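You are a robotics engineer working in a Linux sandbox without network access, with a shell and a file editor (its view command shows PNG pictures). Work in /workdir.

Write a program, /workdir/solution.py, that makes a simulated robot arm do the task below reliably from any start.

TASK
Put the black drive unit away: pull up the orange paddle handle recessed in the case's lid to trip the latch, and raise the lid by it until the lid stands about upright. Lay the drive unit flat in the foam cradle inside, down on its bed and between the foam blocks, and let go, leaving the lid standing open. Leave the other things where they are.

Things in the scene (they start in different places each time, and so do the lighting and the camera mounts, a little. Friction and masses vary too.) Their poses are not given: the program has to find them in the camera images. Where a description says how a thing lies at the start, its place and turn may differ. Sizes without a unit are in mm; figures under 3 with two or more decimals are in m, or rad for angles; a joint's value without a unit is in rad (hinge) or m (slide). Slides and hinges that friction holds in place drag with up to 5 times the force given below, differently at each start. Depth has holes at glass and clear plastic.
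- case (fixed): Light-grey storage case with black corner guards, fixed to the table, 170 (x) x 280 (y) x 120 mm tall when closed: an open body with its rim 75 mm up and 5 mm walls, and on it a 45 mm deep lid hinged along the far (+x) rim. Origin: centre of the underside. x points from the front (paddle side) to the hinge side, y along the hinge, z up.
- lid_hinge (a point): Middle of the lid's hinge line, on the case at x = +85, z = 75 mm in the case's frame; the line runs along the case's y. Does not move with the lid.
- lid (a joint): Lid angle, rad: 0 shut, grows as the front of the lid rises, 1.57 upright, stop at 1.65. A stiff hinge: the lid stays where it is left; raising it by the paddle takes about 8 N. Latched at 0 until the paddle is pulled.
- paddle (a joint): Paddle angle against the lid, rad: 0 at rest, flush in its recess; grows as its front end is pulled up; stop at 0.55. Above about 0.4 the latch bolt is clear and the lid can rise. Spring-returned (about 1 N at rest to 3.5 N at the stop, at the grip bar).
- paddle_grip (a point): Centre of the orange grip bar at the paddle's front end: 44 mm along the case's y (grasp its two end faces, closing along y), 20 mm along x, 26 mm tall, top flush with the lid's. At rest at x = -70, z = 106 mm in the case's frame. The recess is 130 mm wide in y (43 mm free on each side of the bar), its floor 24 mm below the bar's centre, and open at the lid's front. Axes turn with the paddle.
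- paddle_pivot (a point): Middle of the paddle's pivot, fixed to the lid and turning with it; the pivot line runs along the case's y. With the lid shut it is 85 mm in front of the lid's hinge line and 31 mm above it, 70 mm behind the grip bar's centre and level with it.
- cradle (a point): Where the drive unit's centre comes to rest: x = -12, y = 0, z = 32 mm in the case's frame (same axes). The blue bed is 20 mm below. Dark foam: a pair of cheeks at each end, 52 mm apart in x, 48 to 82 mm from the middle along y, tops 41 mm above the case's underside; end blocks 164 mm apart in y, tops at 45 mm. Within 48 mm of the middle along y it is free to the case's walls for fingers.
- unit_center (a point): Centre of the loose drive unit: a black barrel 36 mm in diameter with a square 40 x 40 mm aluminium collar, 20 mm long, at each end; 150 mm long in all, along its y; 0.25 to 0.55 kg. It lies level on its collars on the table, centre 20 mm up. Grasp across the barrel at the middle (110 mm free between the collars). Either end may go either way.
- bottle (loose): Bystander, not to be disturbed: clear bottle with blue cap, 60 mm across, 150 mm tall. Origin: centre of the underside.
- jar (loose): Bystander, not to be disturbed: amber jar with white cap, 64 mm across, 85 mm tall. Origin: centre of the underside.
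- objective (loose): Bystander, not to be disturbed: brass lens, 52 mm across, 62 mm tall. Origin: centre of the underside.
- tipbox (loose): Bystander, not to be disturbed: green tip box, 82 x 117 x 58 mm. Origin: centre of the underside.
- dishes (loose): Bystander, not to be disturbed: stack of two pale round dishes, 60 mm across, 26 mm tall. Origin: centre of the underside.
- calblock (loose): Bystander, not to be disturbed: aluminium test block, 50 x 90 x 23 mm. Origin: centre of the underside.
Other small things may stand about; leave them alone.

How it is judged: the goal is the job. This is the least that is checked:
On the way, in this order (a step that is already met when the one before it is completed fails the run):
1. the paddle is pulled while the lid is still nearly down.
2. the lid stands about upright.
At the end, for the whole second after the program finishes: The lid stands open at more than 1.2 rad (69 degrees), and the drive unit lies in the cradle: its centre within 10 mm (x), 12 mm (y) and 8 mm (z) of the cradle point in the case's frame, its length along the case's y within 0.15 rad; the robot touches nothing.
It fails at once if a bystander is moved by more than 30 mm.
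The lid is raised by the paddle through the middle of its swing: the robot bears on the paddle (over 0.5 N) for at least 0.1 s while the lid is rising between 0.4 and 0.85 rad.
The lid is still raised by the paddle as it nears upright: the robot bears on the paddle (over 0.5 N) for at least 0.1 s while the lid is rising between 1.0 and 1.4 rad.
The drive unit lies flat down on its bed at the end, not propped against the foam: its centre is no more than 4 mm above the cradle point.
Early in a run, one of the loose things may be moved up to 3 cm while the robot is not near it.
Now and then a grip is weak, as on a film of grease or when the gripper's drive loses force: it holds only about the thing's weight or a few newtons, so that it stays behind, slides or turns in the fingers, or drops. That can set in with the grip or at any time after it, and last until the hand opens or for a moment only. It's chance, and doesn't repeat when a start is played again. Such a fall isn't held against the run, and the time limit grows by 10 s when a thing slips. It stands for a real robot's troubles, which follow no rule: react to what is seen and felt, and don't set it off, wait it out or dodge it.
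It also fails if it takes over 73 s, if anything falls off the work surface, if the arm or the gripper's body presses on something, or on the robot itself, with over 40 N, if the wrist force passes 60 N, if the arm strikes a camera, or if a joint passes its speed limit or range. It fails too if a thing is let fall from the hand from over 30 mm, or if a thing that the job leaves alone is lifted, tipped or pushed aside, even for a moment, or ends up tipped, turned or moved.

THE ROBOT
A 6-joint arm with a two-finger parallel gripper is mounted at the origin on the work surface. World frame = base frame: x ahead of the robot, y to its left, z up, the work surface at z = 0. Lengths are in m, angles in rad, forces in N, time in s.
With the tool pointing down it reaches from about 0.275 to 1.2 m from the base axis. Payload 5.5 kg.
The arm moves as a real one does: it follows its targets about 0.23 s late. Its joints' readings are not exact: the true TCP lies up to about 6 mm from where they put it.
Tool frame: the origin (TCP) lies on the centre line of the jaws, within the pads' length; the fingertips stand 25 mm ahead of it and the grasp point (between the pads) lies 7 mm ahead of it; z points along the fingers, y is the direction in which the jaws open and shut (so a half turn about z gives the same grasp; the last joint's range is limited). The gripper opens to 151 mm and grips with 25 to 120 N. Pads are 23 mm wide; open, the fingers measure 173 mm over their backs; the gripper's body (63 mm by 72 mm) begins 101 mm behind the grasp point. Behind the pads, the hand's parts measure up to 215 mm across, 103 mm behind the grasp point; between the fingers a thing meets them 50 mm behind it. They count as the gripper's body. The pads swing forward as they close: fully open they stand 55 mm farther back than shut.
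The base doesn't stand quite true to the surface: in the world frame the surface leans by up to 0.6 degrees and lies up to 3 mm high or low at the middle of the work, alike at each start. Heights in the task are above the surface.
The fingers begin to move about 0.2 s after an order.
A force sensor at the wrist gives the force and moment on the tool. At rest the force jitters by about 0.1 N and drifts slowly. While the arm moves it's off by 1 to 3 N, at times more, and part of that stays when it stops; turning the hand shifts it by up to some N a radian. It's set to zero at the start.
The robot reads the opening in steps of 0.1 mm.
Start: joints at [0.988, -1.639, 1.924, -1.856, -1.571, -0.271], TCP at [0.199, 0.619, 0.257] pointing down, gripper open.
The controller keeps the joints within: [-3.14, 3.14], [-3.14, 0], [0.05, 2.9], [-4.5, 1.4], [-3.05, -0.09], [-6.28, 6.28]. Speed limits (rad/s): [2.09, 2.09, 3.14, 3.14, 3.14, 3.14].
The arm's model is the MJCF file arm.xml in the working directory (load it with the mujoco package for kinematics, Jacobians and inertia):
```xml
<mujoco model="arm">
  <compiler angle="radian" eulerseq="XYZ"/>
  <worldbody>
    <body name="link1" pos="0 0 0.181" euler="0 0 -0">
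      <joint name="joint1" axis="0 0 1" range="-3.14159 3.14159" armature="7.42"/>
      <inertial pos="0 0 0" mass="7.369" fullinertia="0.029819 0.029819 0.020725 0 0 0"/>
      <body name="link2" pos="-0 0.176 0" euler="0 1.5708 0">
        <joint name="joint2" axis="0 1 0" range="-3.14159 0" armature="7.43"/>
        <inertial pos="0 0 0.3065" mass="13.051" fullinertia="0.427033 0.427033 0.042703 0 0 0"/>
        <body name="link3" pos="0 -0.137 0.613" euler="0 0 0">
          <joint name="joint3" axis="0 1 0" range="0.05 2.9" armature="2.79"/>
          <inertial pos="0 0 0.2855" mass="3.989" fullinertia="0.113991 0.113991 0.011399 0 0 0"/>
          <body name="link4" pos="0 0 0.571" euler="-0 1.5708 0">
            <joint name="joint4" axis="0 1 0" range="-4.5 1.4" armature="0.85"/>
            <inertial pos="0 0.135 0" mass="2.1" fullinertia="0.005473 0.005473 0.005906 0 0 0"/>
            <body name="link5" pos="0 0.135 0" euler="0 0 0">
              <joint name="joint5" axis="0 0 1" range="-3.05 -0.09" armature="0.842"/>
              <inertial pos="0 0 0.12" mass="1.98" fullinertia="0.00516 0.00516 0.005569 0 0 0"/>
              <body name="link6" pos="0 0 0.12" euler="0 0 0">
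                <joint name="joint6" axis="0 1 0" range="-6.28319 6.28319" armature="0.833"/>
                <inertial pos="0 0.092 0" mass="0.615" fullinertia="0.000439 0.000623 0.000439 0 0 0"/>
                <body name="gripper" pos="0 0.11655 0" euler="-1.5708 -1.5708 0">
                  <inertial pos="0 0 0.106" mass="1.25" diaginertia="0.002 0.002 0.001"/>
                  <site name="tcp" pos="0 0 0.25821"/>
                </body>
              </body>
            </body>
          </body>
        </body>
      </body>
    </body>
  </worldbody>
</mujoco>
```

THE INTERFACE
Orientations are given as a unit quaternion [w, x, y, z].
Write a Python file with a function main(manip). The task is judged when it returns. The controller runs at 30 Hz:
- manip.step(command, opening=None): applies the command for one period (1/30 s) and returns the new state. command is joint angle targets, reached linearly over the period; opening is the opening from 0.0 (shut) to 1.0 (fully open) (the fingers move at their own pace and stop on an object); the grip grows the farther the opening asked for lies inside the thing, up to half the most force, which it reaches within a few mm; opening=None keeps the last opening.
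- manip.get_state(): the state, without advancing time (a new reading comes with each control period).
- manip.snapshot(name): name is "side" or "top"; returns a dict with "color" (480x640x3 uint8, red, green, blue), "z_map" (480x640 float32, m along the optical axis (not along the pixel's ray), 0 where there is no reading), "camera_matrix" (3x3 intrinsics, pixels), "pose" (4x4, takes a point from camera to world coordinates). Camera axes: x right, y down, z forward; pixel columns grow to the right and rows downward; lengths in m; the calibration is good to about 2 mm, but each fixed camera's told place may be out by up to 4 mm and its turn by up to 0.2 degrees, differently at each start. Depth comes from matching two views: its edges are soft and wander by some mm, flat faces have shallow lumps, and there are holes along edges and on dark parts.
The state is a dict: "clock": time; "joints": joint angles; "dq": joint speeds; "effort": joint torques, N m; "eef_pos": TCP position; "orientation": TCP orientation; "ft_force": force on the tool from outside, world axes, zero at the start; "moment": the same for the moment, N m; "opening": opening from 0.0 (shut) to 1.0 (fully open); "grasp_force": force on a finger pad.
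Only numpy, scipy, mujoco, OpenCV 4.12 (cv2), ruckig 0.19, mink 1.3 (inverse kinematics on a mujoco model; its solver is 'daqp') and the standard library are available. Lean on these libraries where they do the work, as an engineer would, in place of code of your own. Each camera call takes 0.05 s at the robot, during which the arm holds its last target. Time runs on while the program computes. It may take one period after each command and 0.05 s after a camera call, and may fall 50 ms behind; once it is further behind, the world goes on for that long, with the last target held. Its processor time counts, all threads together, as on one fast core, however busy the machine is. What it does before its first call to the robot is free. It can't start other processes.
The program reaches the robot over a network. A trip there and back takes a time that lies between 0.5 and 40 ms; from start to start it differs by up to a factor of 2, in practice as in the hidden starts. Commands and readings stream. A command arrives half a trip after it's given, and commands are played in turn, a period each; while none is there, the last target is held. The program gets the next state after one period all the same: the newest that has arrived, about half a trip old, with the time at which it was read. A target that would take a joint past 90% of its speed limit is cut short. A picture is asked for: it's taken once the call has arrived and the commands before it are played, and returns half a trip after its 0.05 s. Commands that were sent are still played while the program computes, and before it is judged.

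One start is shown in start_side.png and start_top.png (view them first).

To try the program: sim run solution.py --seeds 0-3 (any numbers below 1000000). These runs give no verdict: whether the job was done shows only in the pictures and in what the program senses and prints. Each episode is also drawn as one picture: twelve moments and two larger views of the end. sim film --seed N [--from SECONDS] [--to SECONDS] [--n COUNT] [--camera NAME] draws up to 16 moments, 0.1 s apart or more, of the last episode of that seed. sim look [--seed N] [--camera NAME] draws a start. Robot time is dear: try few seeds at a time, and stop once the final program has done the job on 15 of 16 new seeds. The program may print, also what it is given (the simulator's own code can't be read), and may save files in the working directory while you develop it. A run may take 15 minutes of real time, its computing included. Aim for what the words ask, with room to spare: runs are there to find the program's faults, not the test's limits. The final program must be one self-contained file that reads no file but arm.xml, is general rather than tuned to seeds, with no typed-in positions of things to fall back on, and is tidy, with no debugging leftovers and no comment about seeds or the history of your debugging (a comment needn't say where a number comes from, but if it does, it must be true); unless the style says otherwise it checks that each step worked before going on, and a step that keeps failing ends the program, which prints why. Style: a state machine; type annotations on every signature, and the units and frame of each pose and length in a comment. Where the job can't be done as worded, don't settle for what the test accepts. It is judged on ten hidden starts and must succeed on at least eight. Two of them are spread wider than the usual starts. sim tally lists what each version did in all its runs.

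View /workdir/start_side.png

View /workdir/start_top.png

```bash
cd /workdir; ls -la; cat arm.xml | head -5; sim --help; sim run --help; sim look --help; sim film --help; nproc; python --version
```

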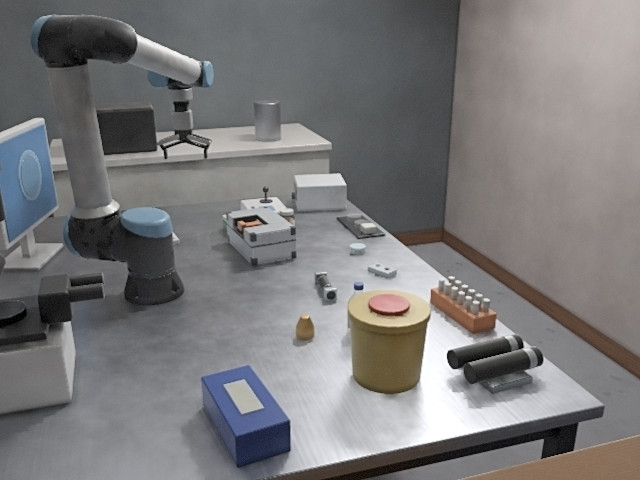

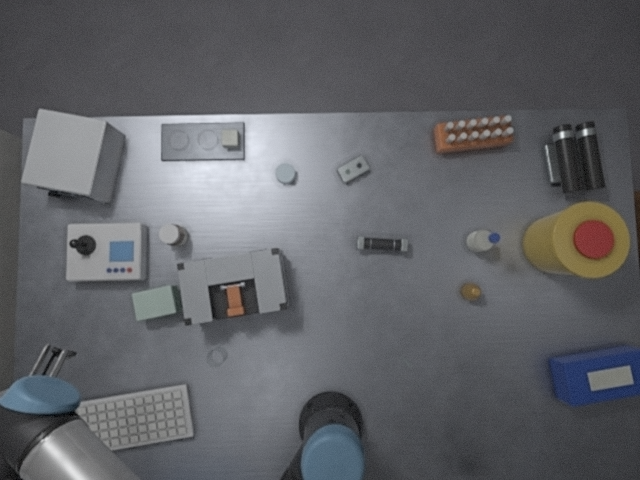

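```text
total 800
drwxr-xr-x  3 agent agent   4096 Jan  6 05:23 .
drwxr-xr-x 23 root  root    4096 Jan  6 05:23 ..
-rw-r--r--  1 agent agent   1917 Jan  1  1970 arm.xml
drwxr-xr-x  2 agent agent   4096 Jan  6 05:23 pics
-rw-r--r--  1 agent agent 388411 Jan  1  1970 start_side.png
-rw-r--r--  1 agent agent 412583 Jan  1  1970 start_top.png
<mujoco model="arm">
  <compiler angle="radian" eulerseq="XYZ"/>
  <worldbody>
    <body name="link1" pos="0 0 0.181" euler="0 0 -0">
      <joint name="joint1" axis="0 0 1" range="-3.14159 3.14159" armature="7.42"/>
usage: sim [-h] {run,look,film,tally} ...

positional arguments:
  {run,look,film,tally}

options:
  -h, --help            show this help message and exit
usage: sim run [-h] [--seeds SEEDS] [--film] program

positional arguments:
  program

options:
  -h, --help     show this help message and exit
  --seeds SEEDS
  --film
usage: sim look [-h] [--seed SEED] [--camera CAMERA]

options:
  -h, --help       show this help message and exit
  --seed SEED
  --camera CAMERA
usage: sim film [-h] [--seed SEED] [--from START] [--to STOP] [--n N]
                [--camera CAMERA]

options:
  -h, --help       show this help message and exit
  --seed SEED
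  --from START
  --to STOP
  --n N
  --camera CAMERA
4
Python 3.13.15
```

```bash
cd /workdir; mkdir -p data; cat > cap.py <<'E'
import pickle, time, glob
def main(manip):
    d={'state':manip.get_state(),'top':[manip.snapshot('top') for _ in range(3)],'side':[manip.snapshot('side') for _ in range(2)]}
    n=len(glob.glob('/workdir/data/s*.pkl'))
    pickle.dump(d,open(f'/workdir/data/s{n}.pkl','wb'))
    print(n,d['state'],d['top'][0]['pose'],d['top'][0]['camera_matrix'],d['side'][0]['pose'],d['side'][0]['camera_matrix'])
E
time sim run cap.py --seeds 0-0; ls data pics; sim look --seed 1; sim tally
```

```text
seed 0: ran (1.7 s)
  peaks (forces smoothed over 0.04 s; joint_speed as a share of its limit): {'wrist_N': 0.03, 'joint_speed': 0.0}
  printed:
    0 {'clock': 0.0, 'joints': array([ 0.98799508, -1.63870253,  1.92420942, -1.85629812, -1.57079926,
           -0.27101298]), 'dq': array([ 8.06008860e-04, -5.25265816e-04, -2.26350788e-03, -5.32778278e-04,
           -1.87963878e-03,  5.68614861e-05]), 'effort': array([-2.62621553e-01, -3.98130718e+01, -4.73750167e+01, -4.56793211e+00,
           -5.36797246e-03,  4.45574782e-03]), 'eef_pos': array([0.19941156, 0.61866669, 0.25700594]), 'orientation': array([ 2.26620371e-06,  8.08319608e-01,  5.88743927e-01, -1.86940319e-06]), 'ft_force': array([0., 0., 0.]), 'moment': array([-6.89360063e-05, -9.69951632e-04,  5.86733829e-04]), 'grasp_force': 0.0, 'opening': 0.9997877984084882} [[-0.00591483 -0.99764491  0.06833478  0.46000905]
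     [-0.99997162  0.00558201 -0.00506036  0.01031045]
     [ 0.004667   -0.06836278 -0.99764961  1.22583102]
     [ 0.          0.          0.          1.        ]] [[400.06473884   0.         318.36120299]
     [  0.         400.06473884 245.17928326]
     [  0.           0.           1.        ]] [[ 0.95961215 -0.0948389   0.26485866 -0.03681462]
     [-0.28125418 -0.34474285  0.89557158 -1.949402  ]
     [ 0.0063731  -0.93389397 -0.35749327  0.87004387]
     [ 0.          0.          0.          1.        ]] [[631.36672002   0.         306.14867372]
     [  0.         631.36672002 248.77682632]
     [  0.           0.           1.        ]]
1 run
data:
s0.pkl

pics:
picture: /workdir/pics/look_1.png
version 1, cap.py: 1 runs, on seeds 0; peak wrist force 0 N, highest fall 0 mm, largest shift of a thing to be left alone 0 mm
The program as it stands hasn't run.

real	0m4.070s
user	0m0.022s
sys	0m0.011s
```

```bash
cd /workdir; sim run cap.py --seeds 1-11 | grep -E "^seed|runs"; cat > v.py <<'E'
import pickle,cv2,numpy as np,glob
ims=[]
for n in range(12):
    d=pickle.load(open(f'data/s{n}.pkl','rb'))
    ims.append(d['top'][0]['color'][:,:,::-1])
    print(np.round(d['top'][0]['pose'][:3,3],3),np.round(d['side'][0]['pose'][:3,3],3))
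cv2.imwrite('a.png',np.vstack([np.hstack(ims[i*3:i*3+3]) for i in range(4)]))
E
python v.py
```

View /workdir/a.png

```text
seed 1: ran (1.67 s)
seed 2: ran (1.75 s)
seed 3: ran (1.68 s)
seed 4: ran (1.69 s)
seed 5: ran (1.75 s)
seed 6: ran (1.7 s)
seed 7: ran (1.67 s)
seed 8: ran (1.73 s)
seed 9: ran (1.73 s)
seed 10: ran (1.66 s)
seed 11: ran (1.67 s)
[0.46  0.01  1.226] [-0.037 -1.949  0.87 ]
[0.445 0.02  1.249] [-0.037 -1.935  0.884]
[0.468 0.021 1.253] [-0.057 -1.927  0.87 ]
[0.455 0.038 1.252] [-0.041 -1.932  0.906]
[0.446 0.007 1.253] [-0.021 -1.961  0.899]
[0.454 0.033 1.24 ] [-0.053 -1.938  0.889]
[0.482 0.006 1.241] [-0.036 -1.951  0.882]
[0.476 0.03  1.243] [-0.021 -1.947  0.907]
[0.442 0.012 1.232] [-0.055 -1.955  0.889]
[0.453 0.019 1.252] [-0.023 -1.933  0.893]
[0.481 0.012 1.258] [-0.019 -1.932  0.908]
[0.452 0.013 1.258] [-0.031 -1.951  0.91 ]
```

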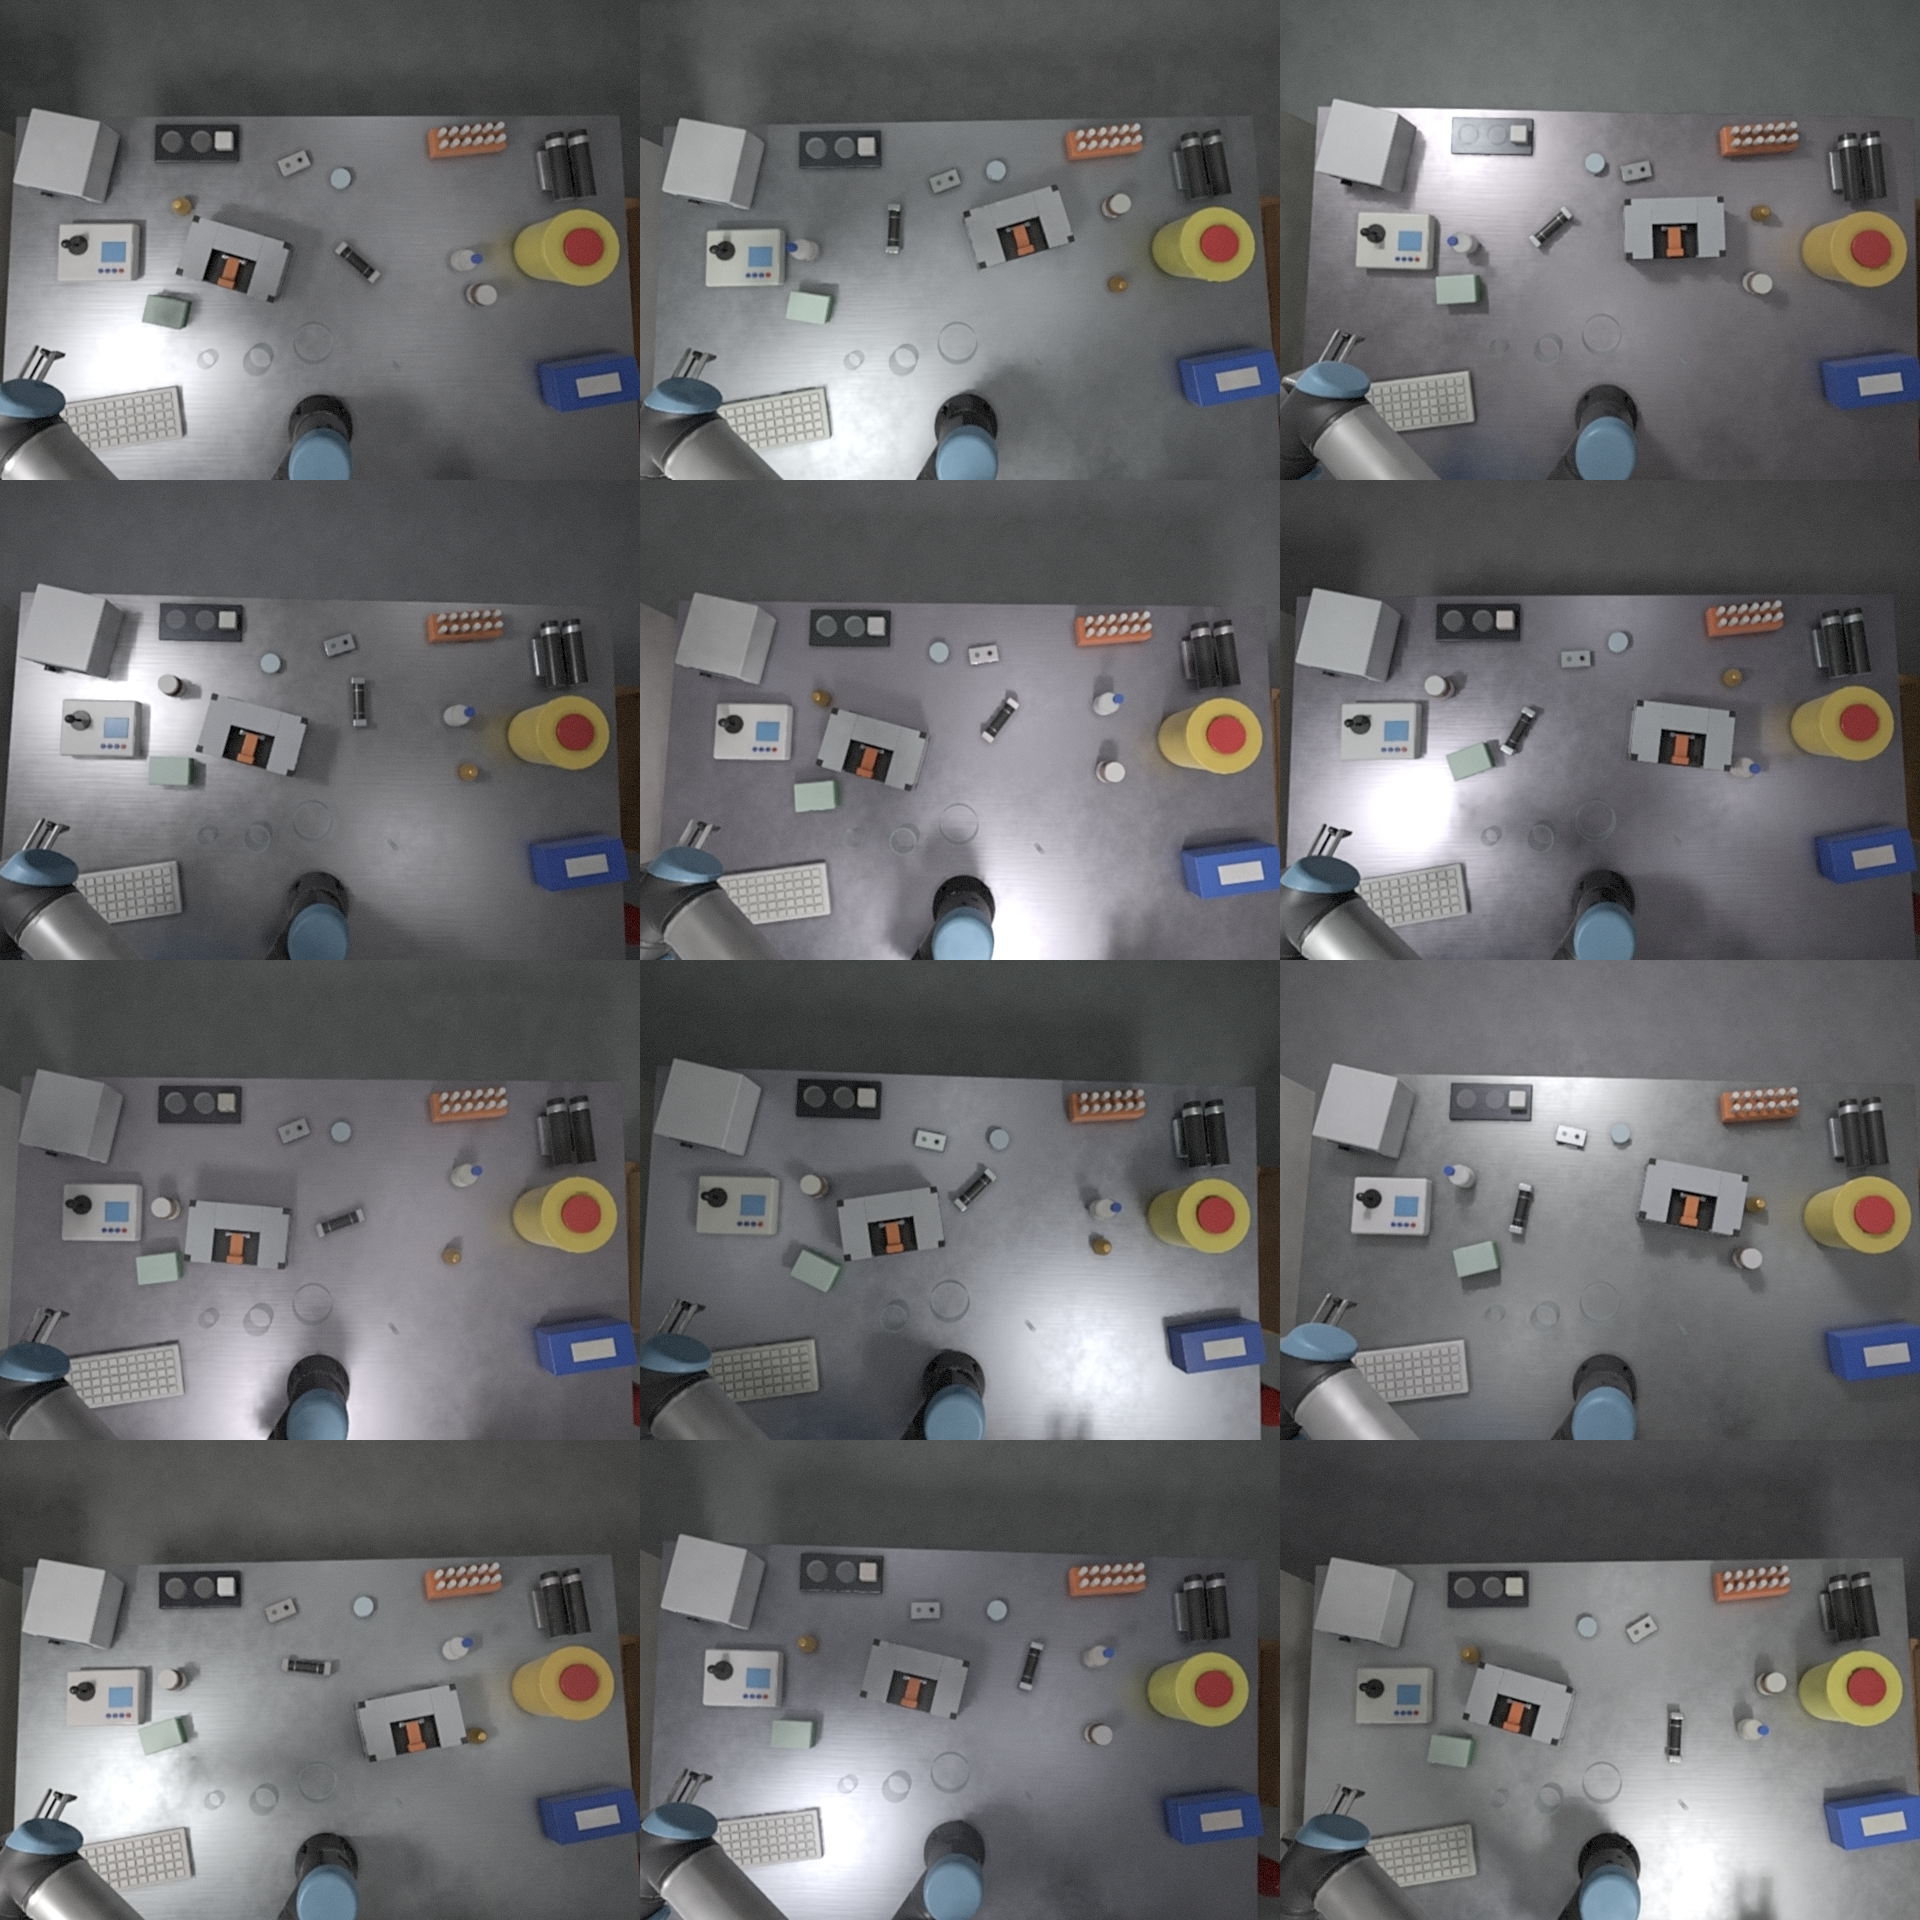

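```bash
cd /workdir; cat > v.py <<'E'
import pickle,cv2,numpy as np,glob
def cloud(s):
    K=s['camera_matrix'];z=s['z_map'];v,u=np.mgrid[:480,:640]
    P=np.stack([(u-K[0,2])/K[0,0]*z,(v-K[1,2])/K[1,1]*z,z],-1)@s['pose'][:3,:3].T+s['pose'][:3,3]
    P[z==0]=np.nan
    return P
if __name__=='__main__':
  rows=[]
  for n,(u,v) in ((0,(165,200)),(7,(180,190)),(9,(260,190))):
    d=pickle.load(open(f'data/s{n}.pkl','rb'))
    s=d['top'][0];P=cloud(s)
    h=cv2.applyColorMap(np.uint8(np.clip(np.nan_to_num(P[...,2]+.01)/.15,0,1)*255),cv2.COLORMAP_TURBO);h[s['z_map']==0]=0
    c=np.mean([x['color'] for x in d['top']],0).astype(np.uint8)[:,:,::-1]
    rows.append(np.hstack([cv2.resize(i[v:v+130,u:u+230],None,fx=4,fy=4,interpolation=cv2.INTER_NEAREST) for i in (c,h)]))
    a,b=d['top'][0]['z_map'],d['top'][1]['z_map'];m=(a>0)&(b>0);print(np.std((a-b)[150:350,150:450][m[150:350,150:450]]))
  cv2.imwrite('a.png',np.vstack(rows))
  d=pickle.load(open(f'data/s9.pkl','rb'));s=d['side'][0];P=cloud(s)
  h=cv2.applyColorMap(np.uint8(np.clip(np.nan_to_num(P[...,2]+.01)/.3,0,1)*255),cv2.COLORMAP_TURBO);h[s['z_map']==0]=0
  s2=d['top'][0];P=cloud(s2)
  h2=cv2.applyColorMap(np.uint8(np.clip(np.nan_to_num(P[...,2]+.02)/.04,0,1)*255),cv2.COLORMAP_TURBO);h2[s2['z_map']==0]=0
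  cv2.imwrite('b.png',np.vstack([np.hstack([s['color'][:,:,::-1],h]),np.hstack([s2['color'][:,:,::-1],h2])]))
E
python v.py
```

View /workdir/a.png

View /workdir/b.png

```text
0.0038979806
0.003988459
0.0039406894
```

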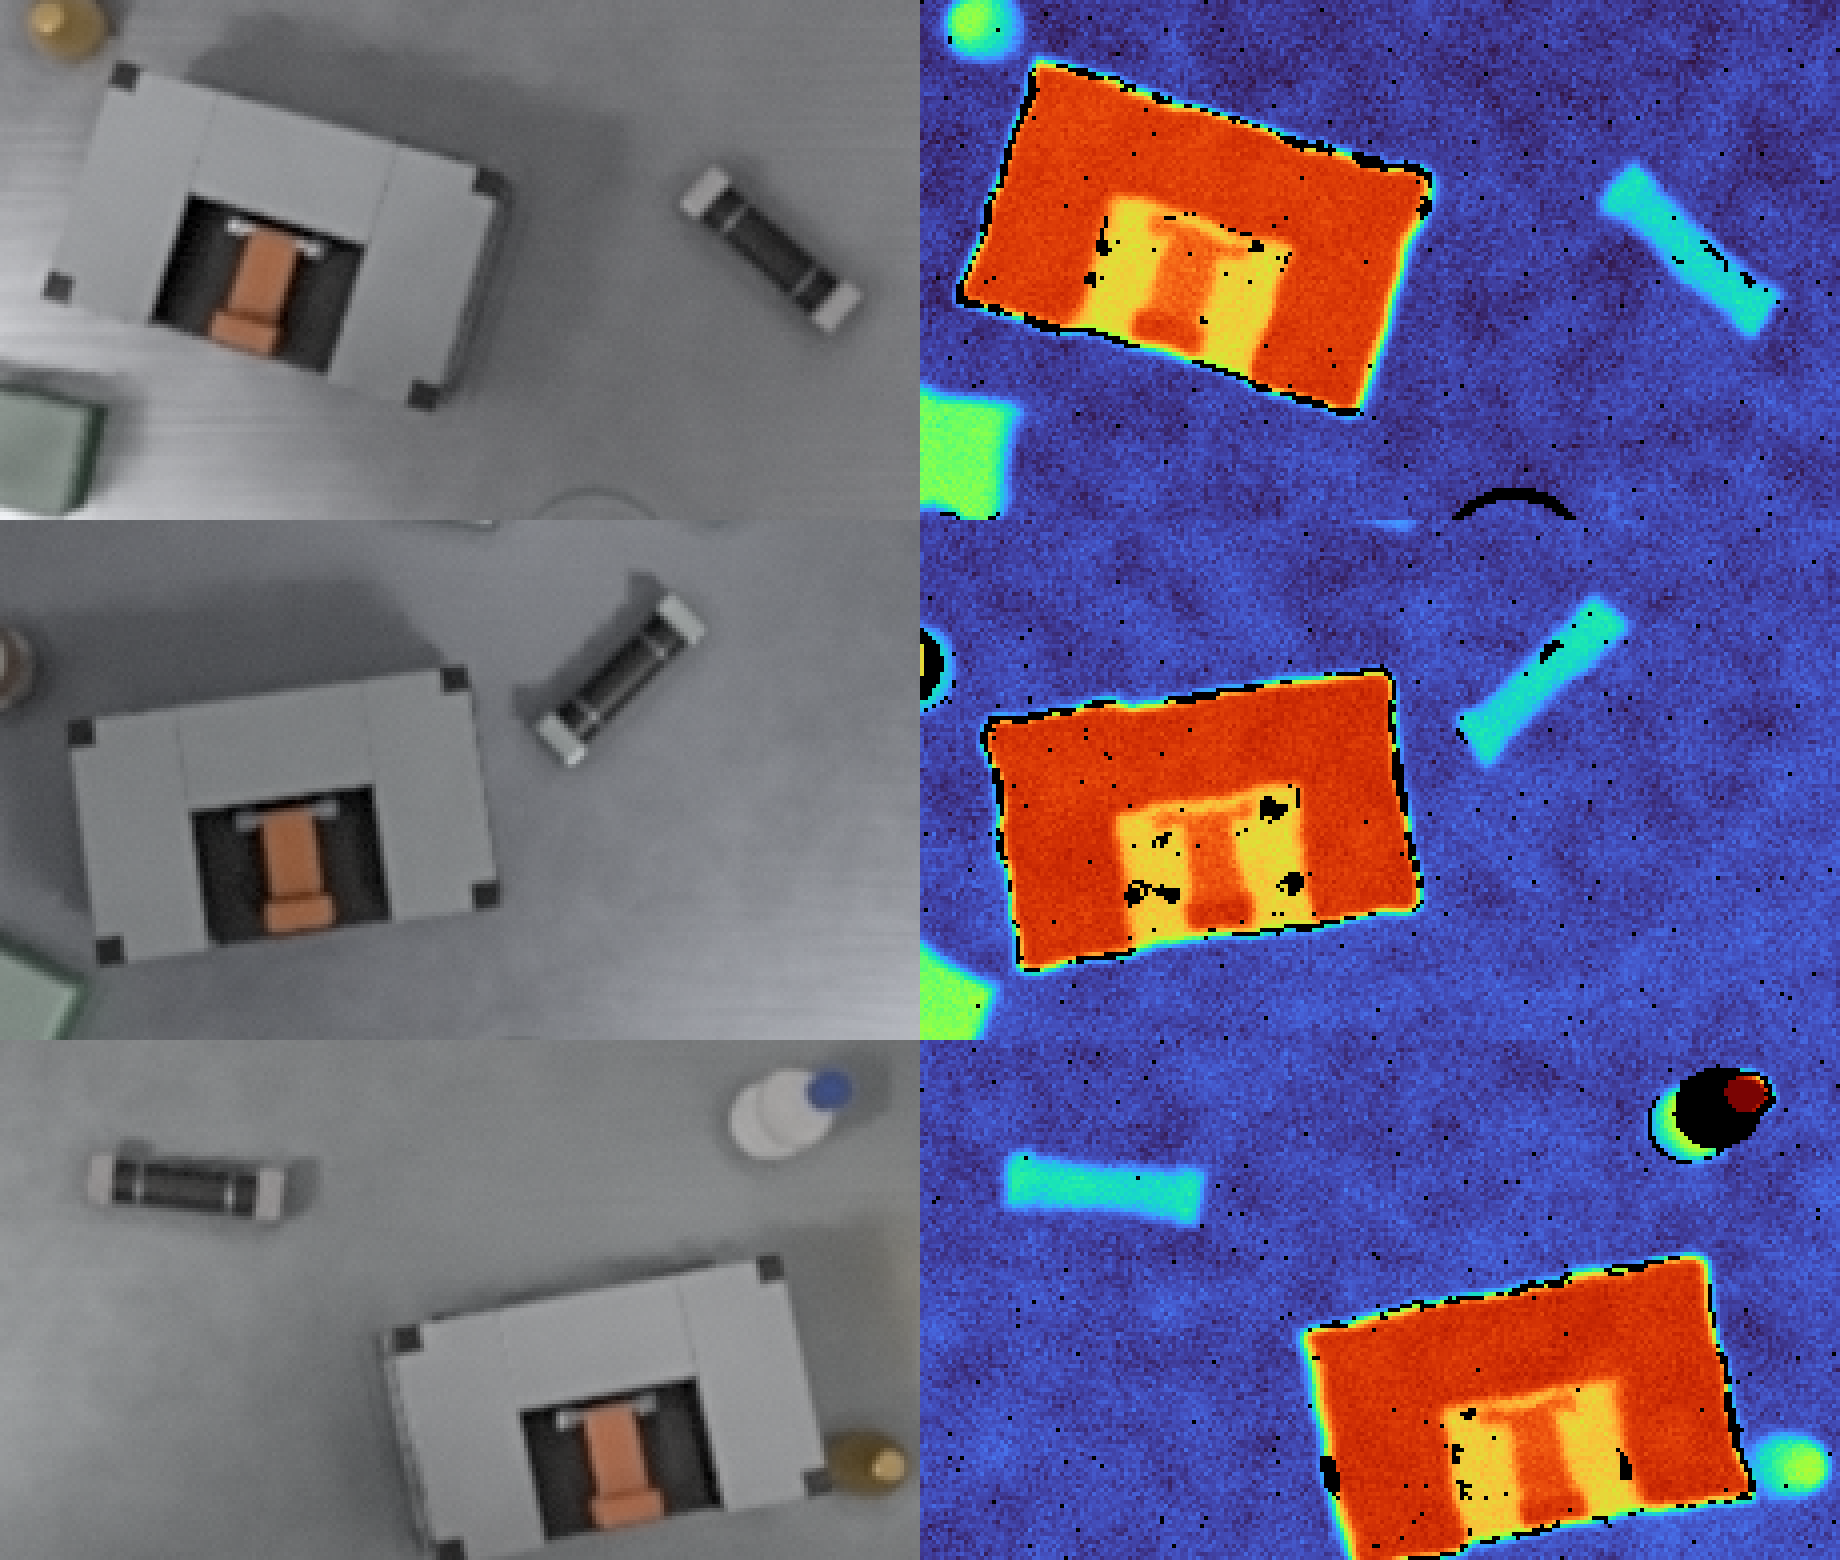

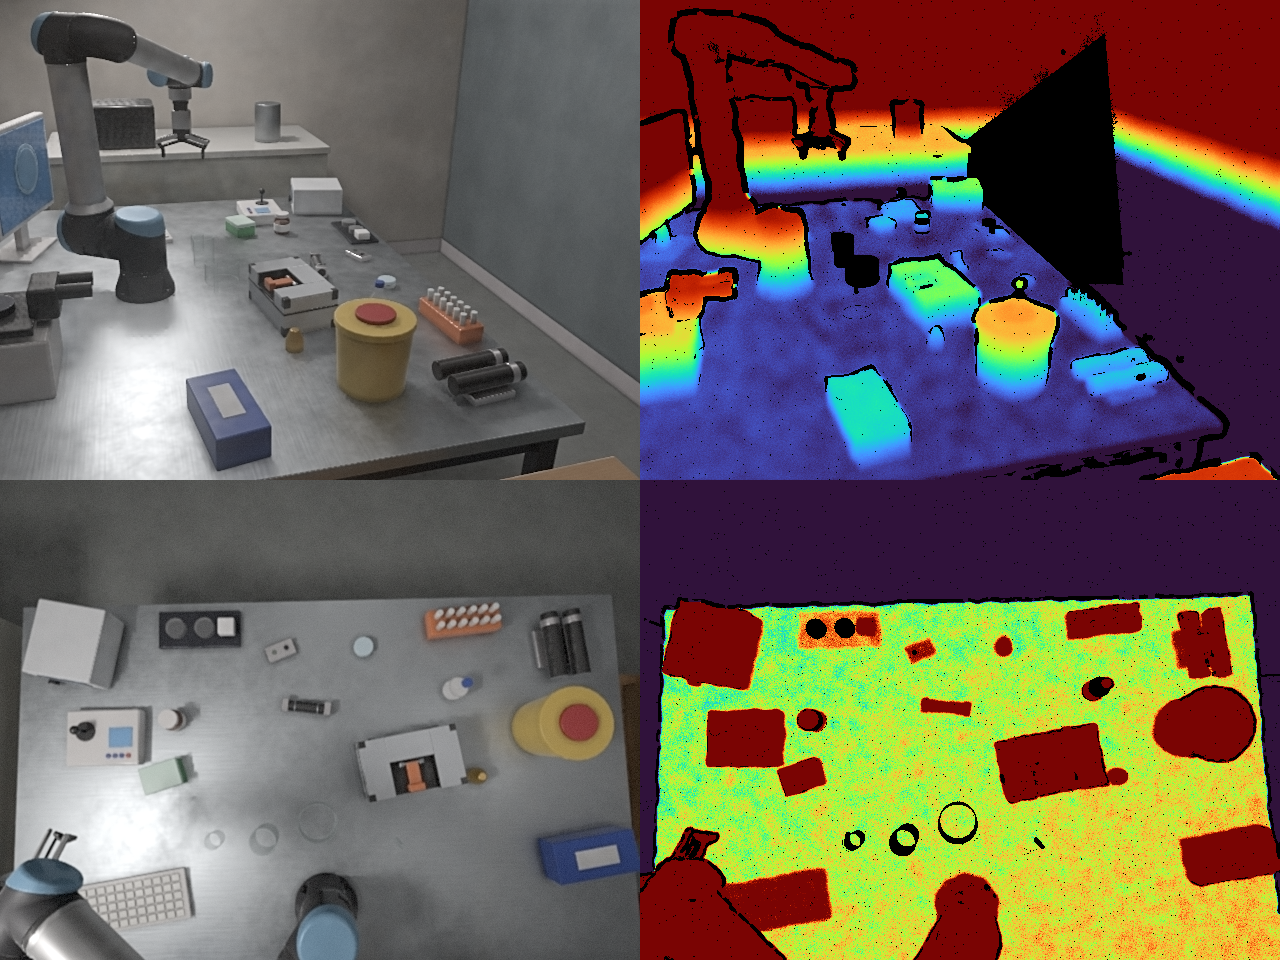

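```bash
cd /workdir; cat > p0.py <<'E'
import pickle,cv2,numpy as np
from v import cloud
tiles=[]
for n in range(12):
    d=pickle.load(open(f'data/s{n}.pkl','rb'));s=d['top'][0]
    P=np.nanmean([cloud(x) for x in d['top']],0);col=np.mean([x['color'] for x in d['top']],0).astype(np.float32)
    m=(abs(P[...,2])<.02)&(P[...,0]>.25)&(P[...,0]<.9)&(abs(P[...,1])<.6);p=P[m]
    for t in(.01,.005,.005):
        c=np.linalg.lstsq(np.c_[p[:,:2],np.ones(len(p))],p[:,2],rcond=None)[0];p=p[abs(p[:,2]-p[:,:2]@c[:2]-c[2])<t]
    H=P[...,2]-P[...,:2]@c[:2]-c[2]
    k,lab,st,_=cv2.connectedComponentsWithStats(np.uint8((H>.105)&(H<.135)))
    for i in range(1,k):
        if st[i,4]<1500: continue
        q=P[lab==i][:,:2];(cx,cy),(a,b),an=cv2.minAreaRect(np.float32(q*1000))
        if abs(min(a,b)-170)<20 and abs(max(a,b)-280)<20:
            yaw=np.radians(an)+(0 if a<b else np.pi/2);yaw=(yaw+np.pi/2)%np.pi-np.pi/2
            print(n,np.round(c,4),round(cx),round(cy),round(a),round(b),round(yaw,3),np.median(H[lab==i]))
            X,Y=np.mgrid[110:-110:-.5,160:-160:-.5]
            W=np.stack([cx+np.cos(yaw)*X-np.sin(yaw)*Y,cy+np.sin(yaw)*X+np.cos(yaw)*Y],-1)/1000
            W=np.dstack([W,W@c[:2]+c[2]+.12]);C=(W-s['pose'][:3,3])@s['pose'][:3,:3];U=C@s['camera_matrix'].T;U=np.float32(U[...,:2]/U[...,2:])
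            t=cv2.remap(col,U,None,cv2.INTER_CUBIC).clip(0,255).astype(np.uint8)[:,:,::-1].copy()
            cv2.rectangle(t,(40,50),(600,390),(0,255,0));cv2.rectangle(t,(190,190),(450,390),(0,255,0));cv2.rectangle(t,(276,340),(364,380),(255,0,0))
            tiles.append(t)
cv2.imwrite('a.png',np.vstack([np.hstack(tiles[i*3:i*3+3]) for i in range(3)]))
E
python p0.py 2>&1 | grep -v -i -E "warn|nanmean"
```

View /workdir/a.png

```text
0 [-0.0051 -0.001   0.0015] 501 242 282 171 -0.292 0.11971994517647808
1 [-0.006   0.0018  0.0033] 586 -156 168 282 0.265 0.11917840850998412
2 [-0.0048 -0.0044  0.0044] 574 -184 169 287 0.054 0.12000708393642784
3 [-0.0023 -0.0019  0.0002] 508 196 285 172 -0.24 0.12013116739480098
4 [-0.0058 -0.0025  0.    ] 468 272 283 171 -0.26 0.11970140037001732
5 [-0.0045 -0.0015  0.0062] 493 -229 282 172 -0.127 0.11944988470661758
6 [-0.0044 -0.0055  0.0063] 454 231 284 172 -0.072 0.11901477948930832
7 [-0.0048 -0.0021  0.004 ] 478 189 170 284 0.176 0.1192205326010291
8 [-0.0025 -0.0032 -0.0006] 562 -239 283 171 -0.168 0.11992957330847383
9 [-0.004  -0.0024  0.0032] 428 -252 170 284 0.165 0.11929107456270154
10 [-0.0054  0.0002 -0.0005] 529 128 281 169 -0.211 0.11984396644246992
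11 [-0.0062 -0.003   0.0035] 484 258 285 170 -0.297 0.11950962019911598
```

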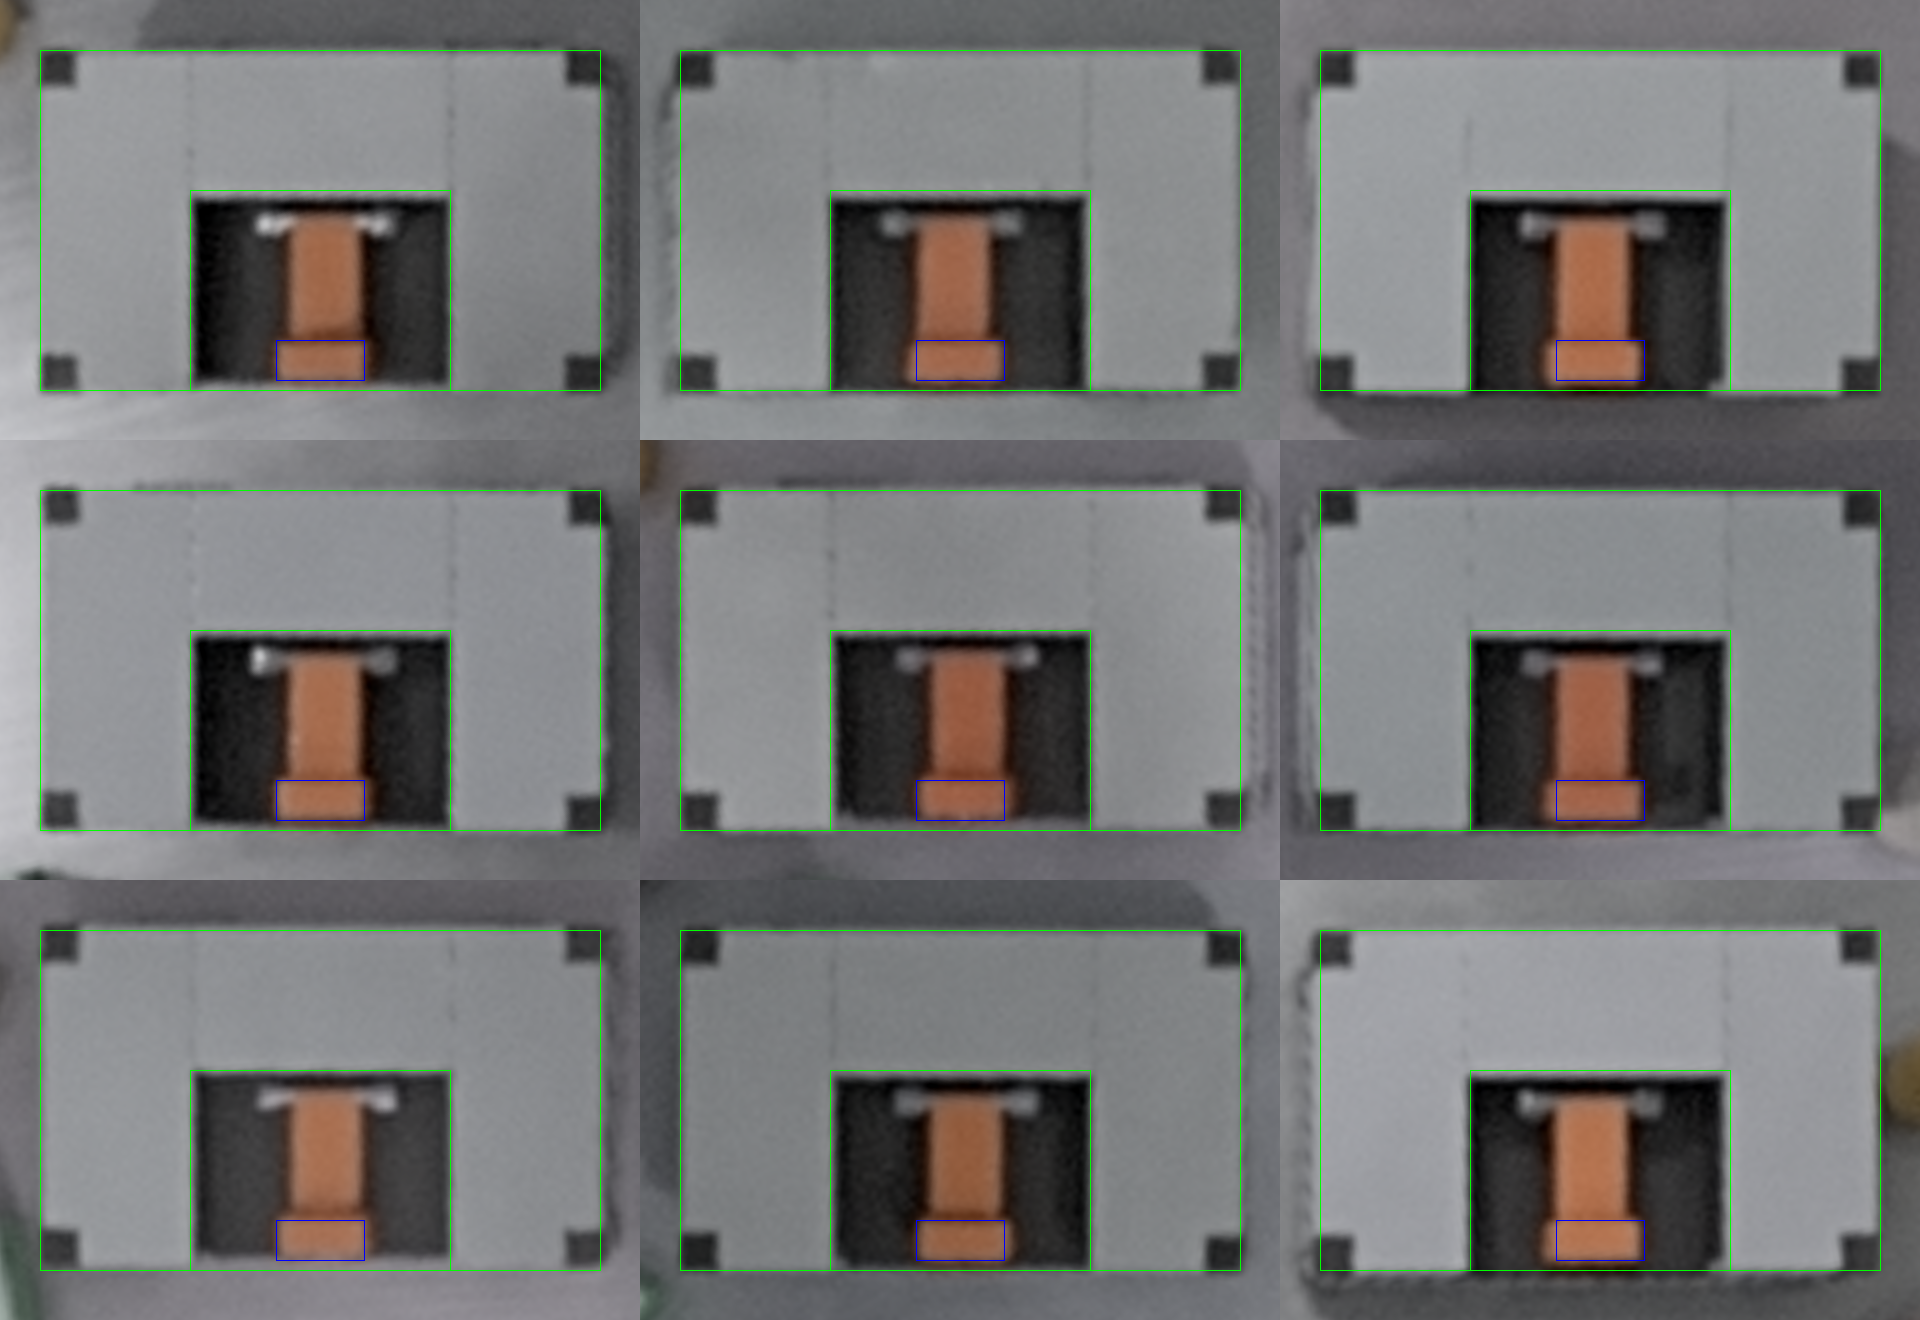

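```bash
cd /workdir; cat > e1.py <<'E'
import pickle,numpy as np,mujoco,time
from scipy.spatial.transform import Rotation as Ro
M=mujoco.MjModel.from_xml_path('arm.xml');D=mujoco.MjData(M)
def fk(q):
    D.qpos[:]=q;mujoco.mj_kinematics(M,D);mujoco.mj_comPos(M,D);return D.site_xpos[0].copy(),D.site_xmat[0].reshape(3,3).copy()
def ik(p,R,q):
    q=q.copy();J=np.zeros((6,6))
    for _ in range(4):
        a,B=fk(q);mujoco.mj_jacSite(M,D,J[:3],J[3:],0);q+=np.linalg.solve(J,np.r_[p-a,Ro.from_matrix(R@B.T).as_rotvec()])
    return q
def main(m):
    L=[];s=m.get_state();S={'q':s['joints'].copy()};S['p'],R0=fk(S['q']);S['y']=np.arctan2(R0[1,0],R0[0,0]);S['o']=1.
    print(S['y'])
    def go(p,y,tag=''):
        R=Ro.from_euler('z',y).as_matrix()@np.diag([1,-1,-1.]);S['q']=ik(p,R,S['q']);S['p']=p;S['y']=y
        s=m.step(S['q'],S['o']);L.append((tag,p,S['q'],S['o'],s));return s
    def mv(p,y,T):
        p0,y0=S['p'],S['y'];n=int(T*30)
        for i in range(1,n+1):
            u=i/n;u=u**3*(10-15*u+6*u*u);go(p0+u*(p-p0),y0+u*(y-y0),'mv')
    def wait(T):
        for _ in range(int(T*30)):s=go(S['p'],S['y'],'w')
        return s
    def probe(d,v,tag):
        f0=wait(.5)['ft_force']
        for i in range(300):
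            s=go(S['p']+np.array(d)*v/30,S['y'],tag)
            if -(s['ft_force']-f0)@d>4:break
        print(tag,S['o'],s['opening']*151,s['eef_pos'],S['p'],s['ft_force']-f0)
        S['p']=s['eef_pos'].copy();s=wait(.6);print('   rest',s['eef_pos'],s['ft_force']-f0)
    yaw=-.292;Rc=Ro.from_euler('z',yaw).as_matrix();C=lambda *a:np.array([.501,.242,-.001])+Rc@np.array(a)
    S['o']=0.
    mv(C(.05,0,.17),yaw,2);wait(.3)
    for w,z in((0,.16),(36,.152),(60,.148),(80,.146),(110,.138)):
        S['o']=w/151;mv(C(.05,0,z),yaw,.6);probe([0,0,-1],.01,'z');mv(S['p']+[0,0,.012],yaw,.4)
        pickle.dump(m.snapshot('side'),open(f'data/side{w}.pkl','wb'))
    S['o']=0.1;mv(C(.05,0,.18),yaw,.6);wait(.5);mv(C(-.11,0,.17),yaw,1);mv(C(-.108,0,.125),yaw,.7)
    probe(Rc[:,0],.01,'x');mv(C(-.11,0,.125),yaw,.5)
    pickle.dump(L,open('data/e1.pkl','wb'))
E
sim run e1.py --seeds 0-0; cat > pl.py <<'E'
import pickle,numpy as np
np.set_printoptions(precision=2,suppress=True,linewidth=160)
L=pickle.load(open('data/e1.pkl','rb'))
for i,(t,p,q,o,s) in enumerate(L):
    near=any(L[j][0] in'zx' and L[j+1][0]=='w' for j in range(max(0,i-12),min(len(L)-1,i+7)))
    if (i<90 and i%3==0) or (near and (i<230 or i>len(L)-60)): print(i,t,round(s['clock'],3),p*1000,s['eef_pos']*1000,s['ft_force'],round(s['opening']*151,1),round(s['grasp_force'],1))
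E
python pl.py; python -c "import matplotlib"
```

```text
seed 0: ran (29.62 s)
  peaks (forces smoothed over 0.04 s; joint_speed as a share of its limit): {'wrist_N': 35.34, 'joint_speed': 0.41}
  printed:
    1.2590117299966
    z 0.0 0.0 [0.54892386 0.22760393 0.13998828] [0.5488835  0.22760659 0.13733333] [-5.85306644 -0.60968436 12.78336002]
       rest [0.54893352 0.22761607 0.14010127] [-2.55056639 -0.3236211   4.12888047]
    z 0.23841059602649006 36.04774535809019 [0.54891034 0.22760148 0.13796227] [0.5488835  0.22760659 0.13533333] [-4.51700218 -0.87650204 11.74165224]
       rest [0.54893154 0.22761993 0.13807593] [-2.37847548 -0.46411783  4.24327231]
    z 0.3973509933774834 59.983448275862074 [0.54888866 0.22760667 0.13425693] [0.5488835  0.22760659 0.13166667] [-0.96568114 -0.65446472  6.95131802]
       rest [0.54891763 0.22761736 0.13432458] [-1.20643885 -0.10088234  2.99293716]
    z 0.5298013245033113 80.02599469496022 [0.54893038 0.22759535 0.12932025] [0.5488835  0.22760659 0.12666667] [-4.90498603  0.07168952 12.40190705]
       rest [0.54894157 0.22761358 0.12943632] [-2.34906151  0.02130455  4.24460281]
    z 0.7284768211920529 110.01771883289126 [0.54896414 0.22759644 0.1180787 ] [0.5488835  0.22760659 0.11533333] [-7.78207821  0.67464424 15.79540871]
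       rest [0.54896108 0.22761027 0.11820825] [-3.33018112  0.49612628  5.54522796]
    x 0.1 15.14005305039788 [0.40870335 0.26974537 0.12395088] [0.41129824 0.26896365 0.124     ] [-4.68120266  1.43790327  0.86942624]
       rest [0.40857602 0.26981764 0.1238902 ] [-2.13047292  0.95929851  0.67785889]
seed 0 drawn, picture: /workdir/pics/film_13_0.png
1 run
0 mv 0.017 [199.43 618.65 257.  ] [199.41 618.67 257.01] [0.05 0.   0.02] 151.0 0.0
3 mv 0.117 [200.35 617.62 256.77] [199.42 618.67 257.01] [ 0.03 -0.    0.03] 151.0 0.0
6 mv 0.217 [204.04 613.49 255.84] [199.6  618.48 256.97] [-0.38  0.34  0.01] 151.0 0.0
9 mv 0.317 [211.82 604.79 253.88] [200.68 617.29 256.71] [-0.66  0.4   0.51] 141.0 0.0
12 mv 0.417 [224.41 590.7  250.71] [203.86 613.77 255.93] [-1.38  0.69  0.07] 127.0 0.0
15 mv 0.517 [242.   571.01 246.28] [210.33 606.67 254.34] [-0.91  1.24 -0.48] 109.9 0.0
18 mv 0.617 [264.35 546.   240.65] [220.98 595.04 251.71] [-1.89  1.58 -0.57] 89.7 0.0
21 mv 0.717 [290.83 516.36 233.98] [236.34 578.46 248.06] [-2.03  0.19 -0.19] 72.7 0.0
24 mv 0.817 [320.55 483.12 226.5 ] [256.38 556.85 243.21] [-2.86  0.95  0.83] 56.5 0.0
27 mv 0.917 [352.37 447.5  218.49] [280.65 530.64 237.3 ] [-1.08 -0.12 -1.87] 40.5 0.0
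30 mv 1.017 [385.06 410.92 210.25] [308.42 500.59 230.46] [ 1.4   0.99 -0.16] 24.5 0.0
33 mv 1.117 [417.32 374.83 202.13] [338.63 467.71 222.93] [-1.07  1.18  0.11] 8.5 0.0
36 mv 1.217 [447.87 340.65 194.44] [370.08 433.18 215.  ] [ 1.92  0.59 -1.38] 0.0 0.0
39 mv 1.317 [475.54 309.68 187.47] [401.57 398.28 207.02] [-1.47 -0.43 -0.9 ] 0.0 0.0
42 mv 1.417 [499.35 283.04 181.47] [431.85 364.31 199.31] [ 0.04 -0.77 -1.87] 0.0 0.0
45 mv 1.517 [518.58 261.52 176.63] [459.82 332.49 192.11] [ 1.95  0.53 -0.59] 0.0 0.0
48 mv 1.617 [532.84 245.56 173.04] [484.53 304.02 185.8 ] [0.77 0.05 0.77] 0.0 0.0
51 mv 1.717 [542.17 235.12 170.69] [505.25 279.81 180.45] [ 1.89  0.18 -0.48] 0.0 0.0
54 mv 1.817 [547.11 229.6  169.45] [521.53 260.56 176.21] [ 1.03 -1.16 -1.14] 0.0 0.0
57 mv 1.917 [548.76 227.74 169.03] [533.28 246.52 173.13] [ 2.18 -1.59  0.17] 0.0 0.0
60 w 2.017 [548.88 227.61 169.  ] [540.83 237.4  171.12] [ 1.06 -1.54 -0.17] 0.0 0.0
63 w 2.117 [548.88 227.61 169.  ] [545.05 232.28 169.98] [ 0.46 -1.29  0.18] 0.0 0.0
66 w 2.217 [548.88 227.61 169.  ] [547.12 229.74 169.44] [ 0.04 -1.13 -0.05] 0.0 0.0
69 mv 2.317 [548.88 227.61 168.98] [548.09 228.56 169.19] [ 0.32 -0.41  0.24] 0.0 0.0
72 mv 2.417 [548.88 227.61 168.24] [548.53 228.03 169.08] [ 0.4  -0.74 -0.37] 0.0 0.0
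75 mv 2.517 [548.88 227.61 166.02] [548.75 227.8  168.9 ] [ 0.34 -0.84 -0.17] 0.0 0.0
78 mv 2.617 [548.88 227.61 162.97] [548.86 227.69 168.18] [ 0.55 -0.77  0.01] 0.0 0.0
81 mv 2.717 [548.88 227.61 160.35] [548.91 227.65 166.54] [ 0.63 -0.3  -0.4 ] 0.0 0.0
84 mv 2.817 [548.88 227.61 159.12] [548.91 227.63 164.26] [ 0.58 -0.74 -0.09] 0.0 0.0
87 w 2.917 [548.88 227.61 159.  ] [548.88 227.61 162.03] [ 0.98 -0.78 -0.23] -0.0 0.0
160 z 5.35 [548.88 227.61 139.33] [548.89 227.61 141.92] [ 0.53 -0.7   0.22] 0.0 0.0
161 z 5.383 [548.88 227.61 139.  ] [548.89 227.6  141.59] [ 0.48 -0.61  0.09] 0.0 0.0
162 z 5.417 [548.88 227.61 138.67] [548.89 227.61 141.26] [ 0.39 -0.65 -0.22] 0.0 0.0
163 z 5.45 [548.88 227.61 138.33] [548.88 227.61 140.93] [ 0.43 -0.95  0.18] 0.0 0.0
164 z 5.483 [548.88 227.61 138.  ] [548.89 227.61 140.6 ] [ 0.42 -1.04  0.1 ] 0.0 0.0
165 z 5.517 [548.88 227.61 137.67] [548.89 227.61 140.26] [ 0.34 -1.13  0.28] 0.0 0.0
166 z 5.55 [548.88 227.61 137.33] [548.92 227.6  139.99] [-5.19 -1.49 12.63] 0.0 6.0
167 w 5.583 [548.92 227.6  139.99] [548.98 227.62 139.92] [-10.41  -2.29  20.44] 0.0 10.1
168 w 5.617 [548.92 227.6  139.99] [549.02 227.64 139.86] [-14.85  -2.87  28.01] 0.0 14.0
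169 w 5.65 [548.92 227.6  139.99] [549.04 227.65 139.83] [-17.56  -3.31  31.99] 0.0 16.0
170 w 5.683 [548.92 227.6  139.99] [549.05 227.65 139.88] [-15.31  -3.21  27.32] 0.0 13.6
171 w 5.717 [548.92 227.6  139.99] [549.04 227.65 139.93] [-12.79  -2.98  22.32] 0.0 11.2
172 w 5.75 [548.92 227.6  139.99] [549.02 227.65 139.97] [-10.52  -2.7   18.37] 0.0 9.2
173 w 5.783 [548.92 227.6  139.99] [549.   227.64 140.  ] [-8.67 -2.47 15.15] 0.0 7.6
174 w 5.817 [548.92 227.6  139.99] [548.99 227.64 140.01] [-7.06 -2.06 12.57] 0.0 6.3
175 w 5.85 [548.92 227.6  139.99] [548.98 227.63 140.04] [-5.85 -1.89 10.41] 0.0 5.2
176 w 5.883 [548.92 227.6  139.99] [548.97 227.63 140.06] [-4.87 -1.76  8.91] 0.0 4.4
177 w 5.917 [548.92 227.6  139.99] [548.96 227.63 140.07] [-4.03 -1.59  7.62] 0.0 3.8
178 w 5.95 [548.92 227.6  139.99] [548.95 227.63 140.07] [-3.42 -1.53  6.55] 0.0 3.3
797 x 26.992 [409.38 269.54 124.  ] [406.9  270.29 124.  ] [ 0.16 -0.87 -0.11] 15.1 0.0
798 x 27.025 [409.7  269.44 124.  ] [407.22 270.2  123.99] [ 0.47 -0.93 -0.07] 15.1 0.0
799 x 27.058 [410.02 269.35 124.  ] [407.54 270.1  124.  ] [ 0.59 -0.78 -0.11] 15.1 0.0
800 x 27.092 [410.34 269.25 124.  ] [407.86 270.   124.01] [ 0.79 -0.81 -0.34] 15.1 0.0
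801 x 27.125 [410.66 269.16 124.  ] [408.17 269.9  123.99] [ 0.62 -0.7  -0.29] 15.1 0.0
802 x 27.158 [410.98 269.06 124.  ] [408.5  269.81 124.  ] [ 0.47 -0.99 -0.09] 15.1 0.0
803 x 27.192 [411.3  268.96 124.  ] [408.7  269.75 123.95] [-4.15  0.75  1.29] 15.1 2.3
804 w 27.225 [408.7  269.75 123.95] [408.77 269.71 123.83] [-6.53  1.66  2.73] 15.1 3.7
805 w 27.258 [408.7  269.75 123.95] [408.85 269.68 123.72] [-9.24  2.52  4.22] 15.1 5.2
806 w 27.292 [408.7  269.75 123.95] [408.89 269.67 123.62] [-10.96   2.95   5.35] 15.1 6.2
807 w 27.325 [408.7  269.75 123.95] [408.86 269.68 123.57] [-10.2    2.68   5.79] 15.1 5.8
808 w 27.358 [408.7  269.75 123.95] [408.81 269.72 123.59] [-9.29  2.2   5.29] 15.1 5.1
809 w 27.392 [408.7  269.75 123.95] [408.76 269.76 123.63] [-8.06  1.92  4.66] 15.1 4.5
810 w 27.425 [408.7  269.75 123.95] [408.72 269.77 123.68] [-6.78  1.64  4.22] 15.1 3.9
811 w 27.458 [408.7  269.75 123.95] [408.69 269.78 123.72] [-5.72  1.29  3.62] 15.1 3.3
812 w 27.492 [408.7  269.75 123.95] [408.67 269.79 123.76] [-4.69  1.19  3.22] 15.1 2.8
813 w 27.525 [408.7  269.75 123.95] [408.64 269.79 123.79] [-3.89  0.92  2.64] 15.1 2.4
814 w 27.558 [408.7  269.75 123.95] [408.63 269.8  123.82] [-3.34  0.66  2.2 ] 15.1 2.1
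815 w 27.592 [408.7  269.75 123.95] [408.62 269.8  123.84] [-2.9   0.68  2.03] 15.1 1.8
Traceback (most recent call last):
  File "<string>", line 1, in <module>
    import matplotlib
ModuleNotFoundError: No module named 'matplotlib'
```

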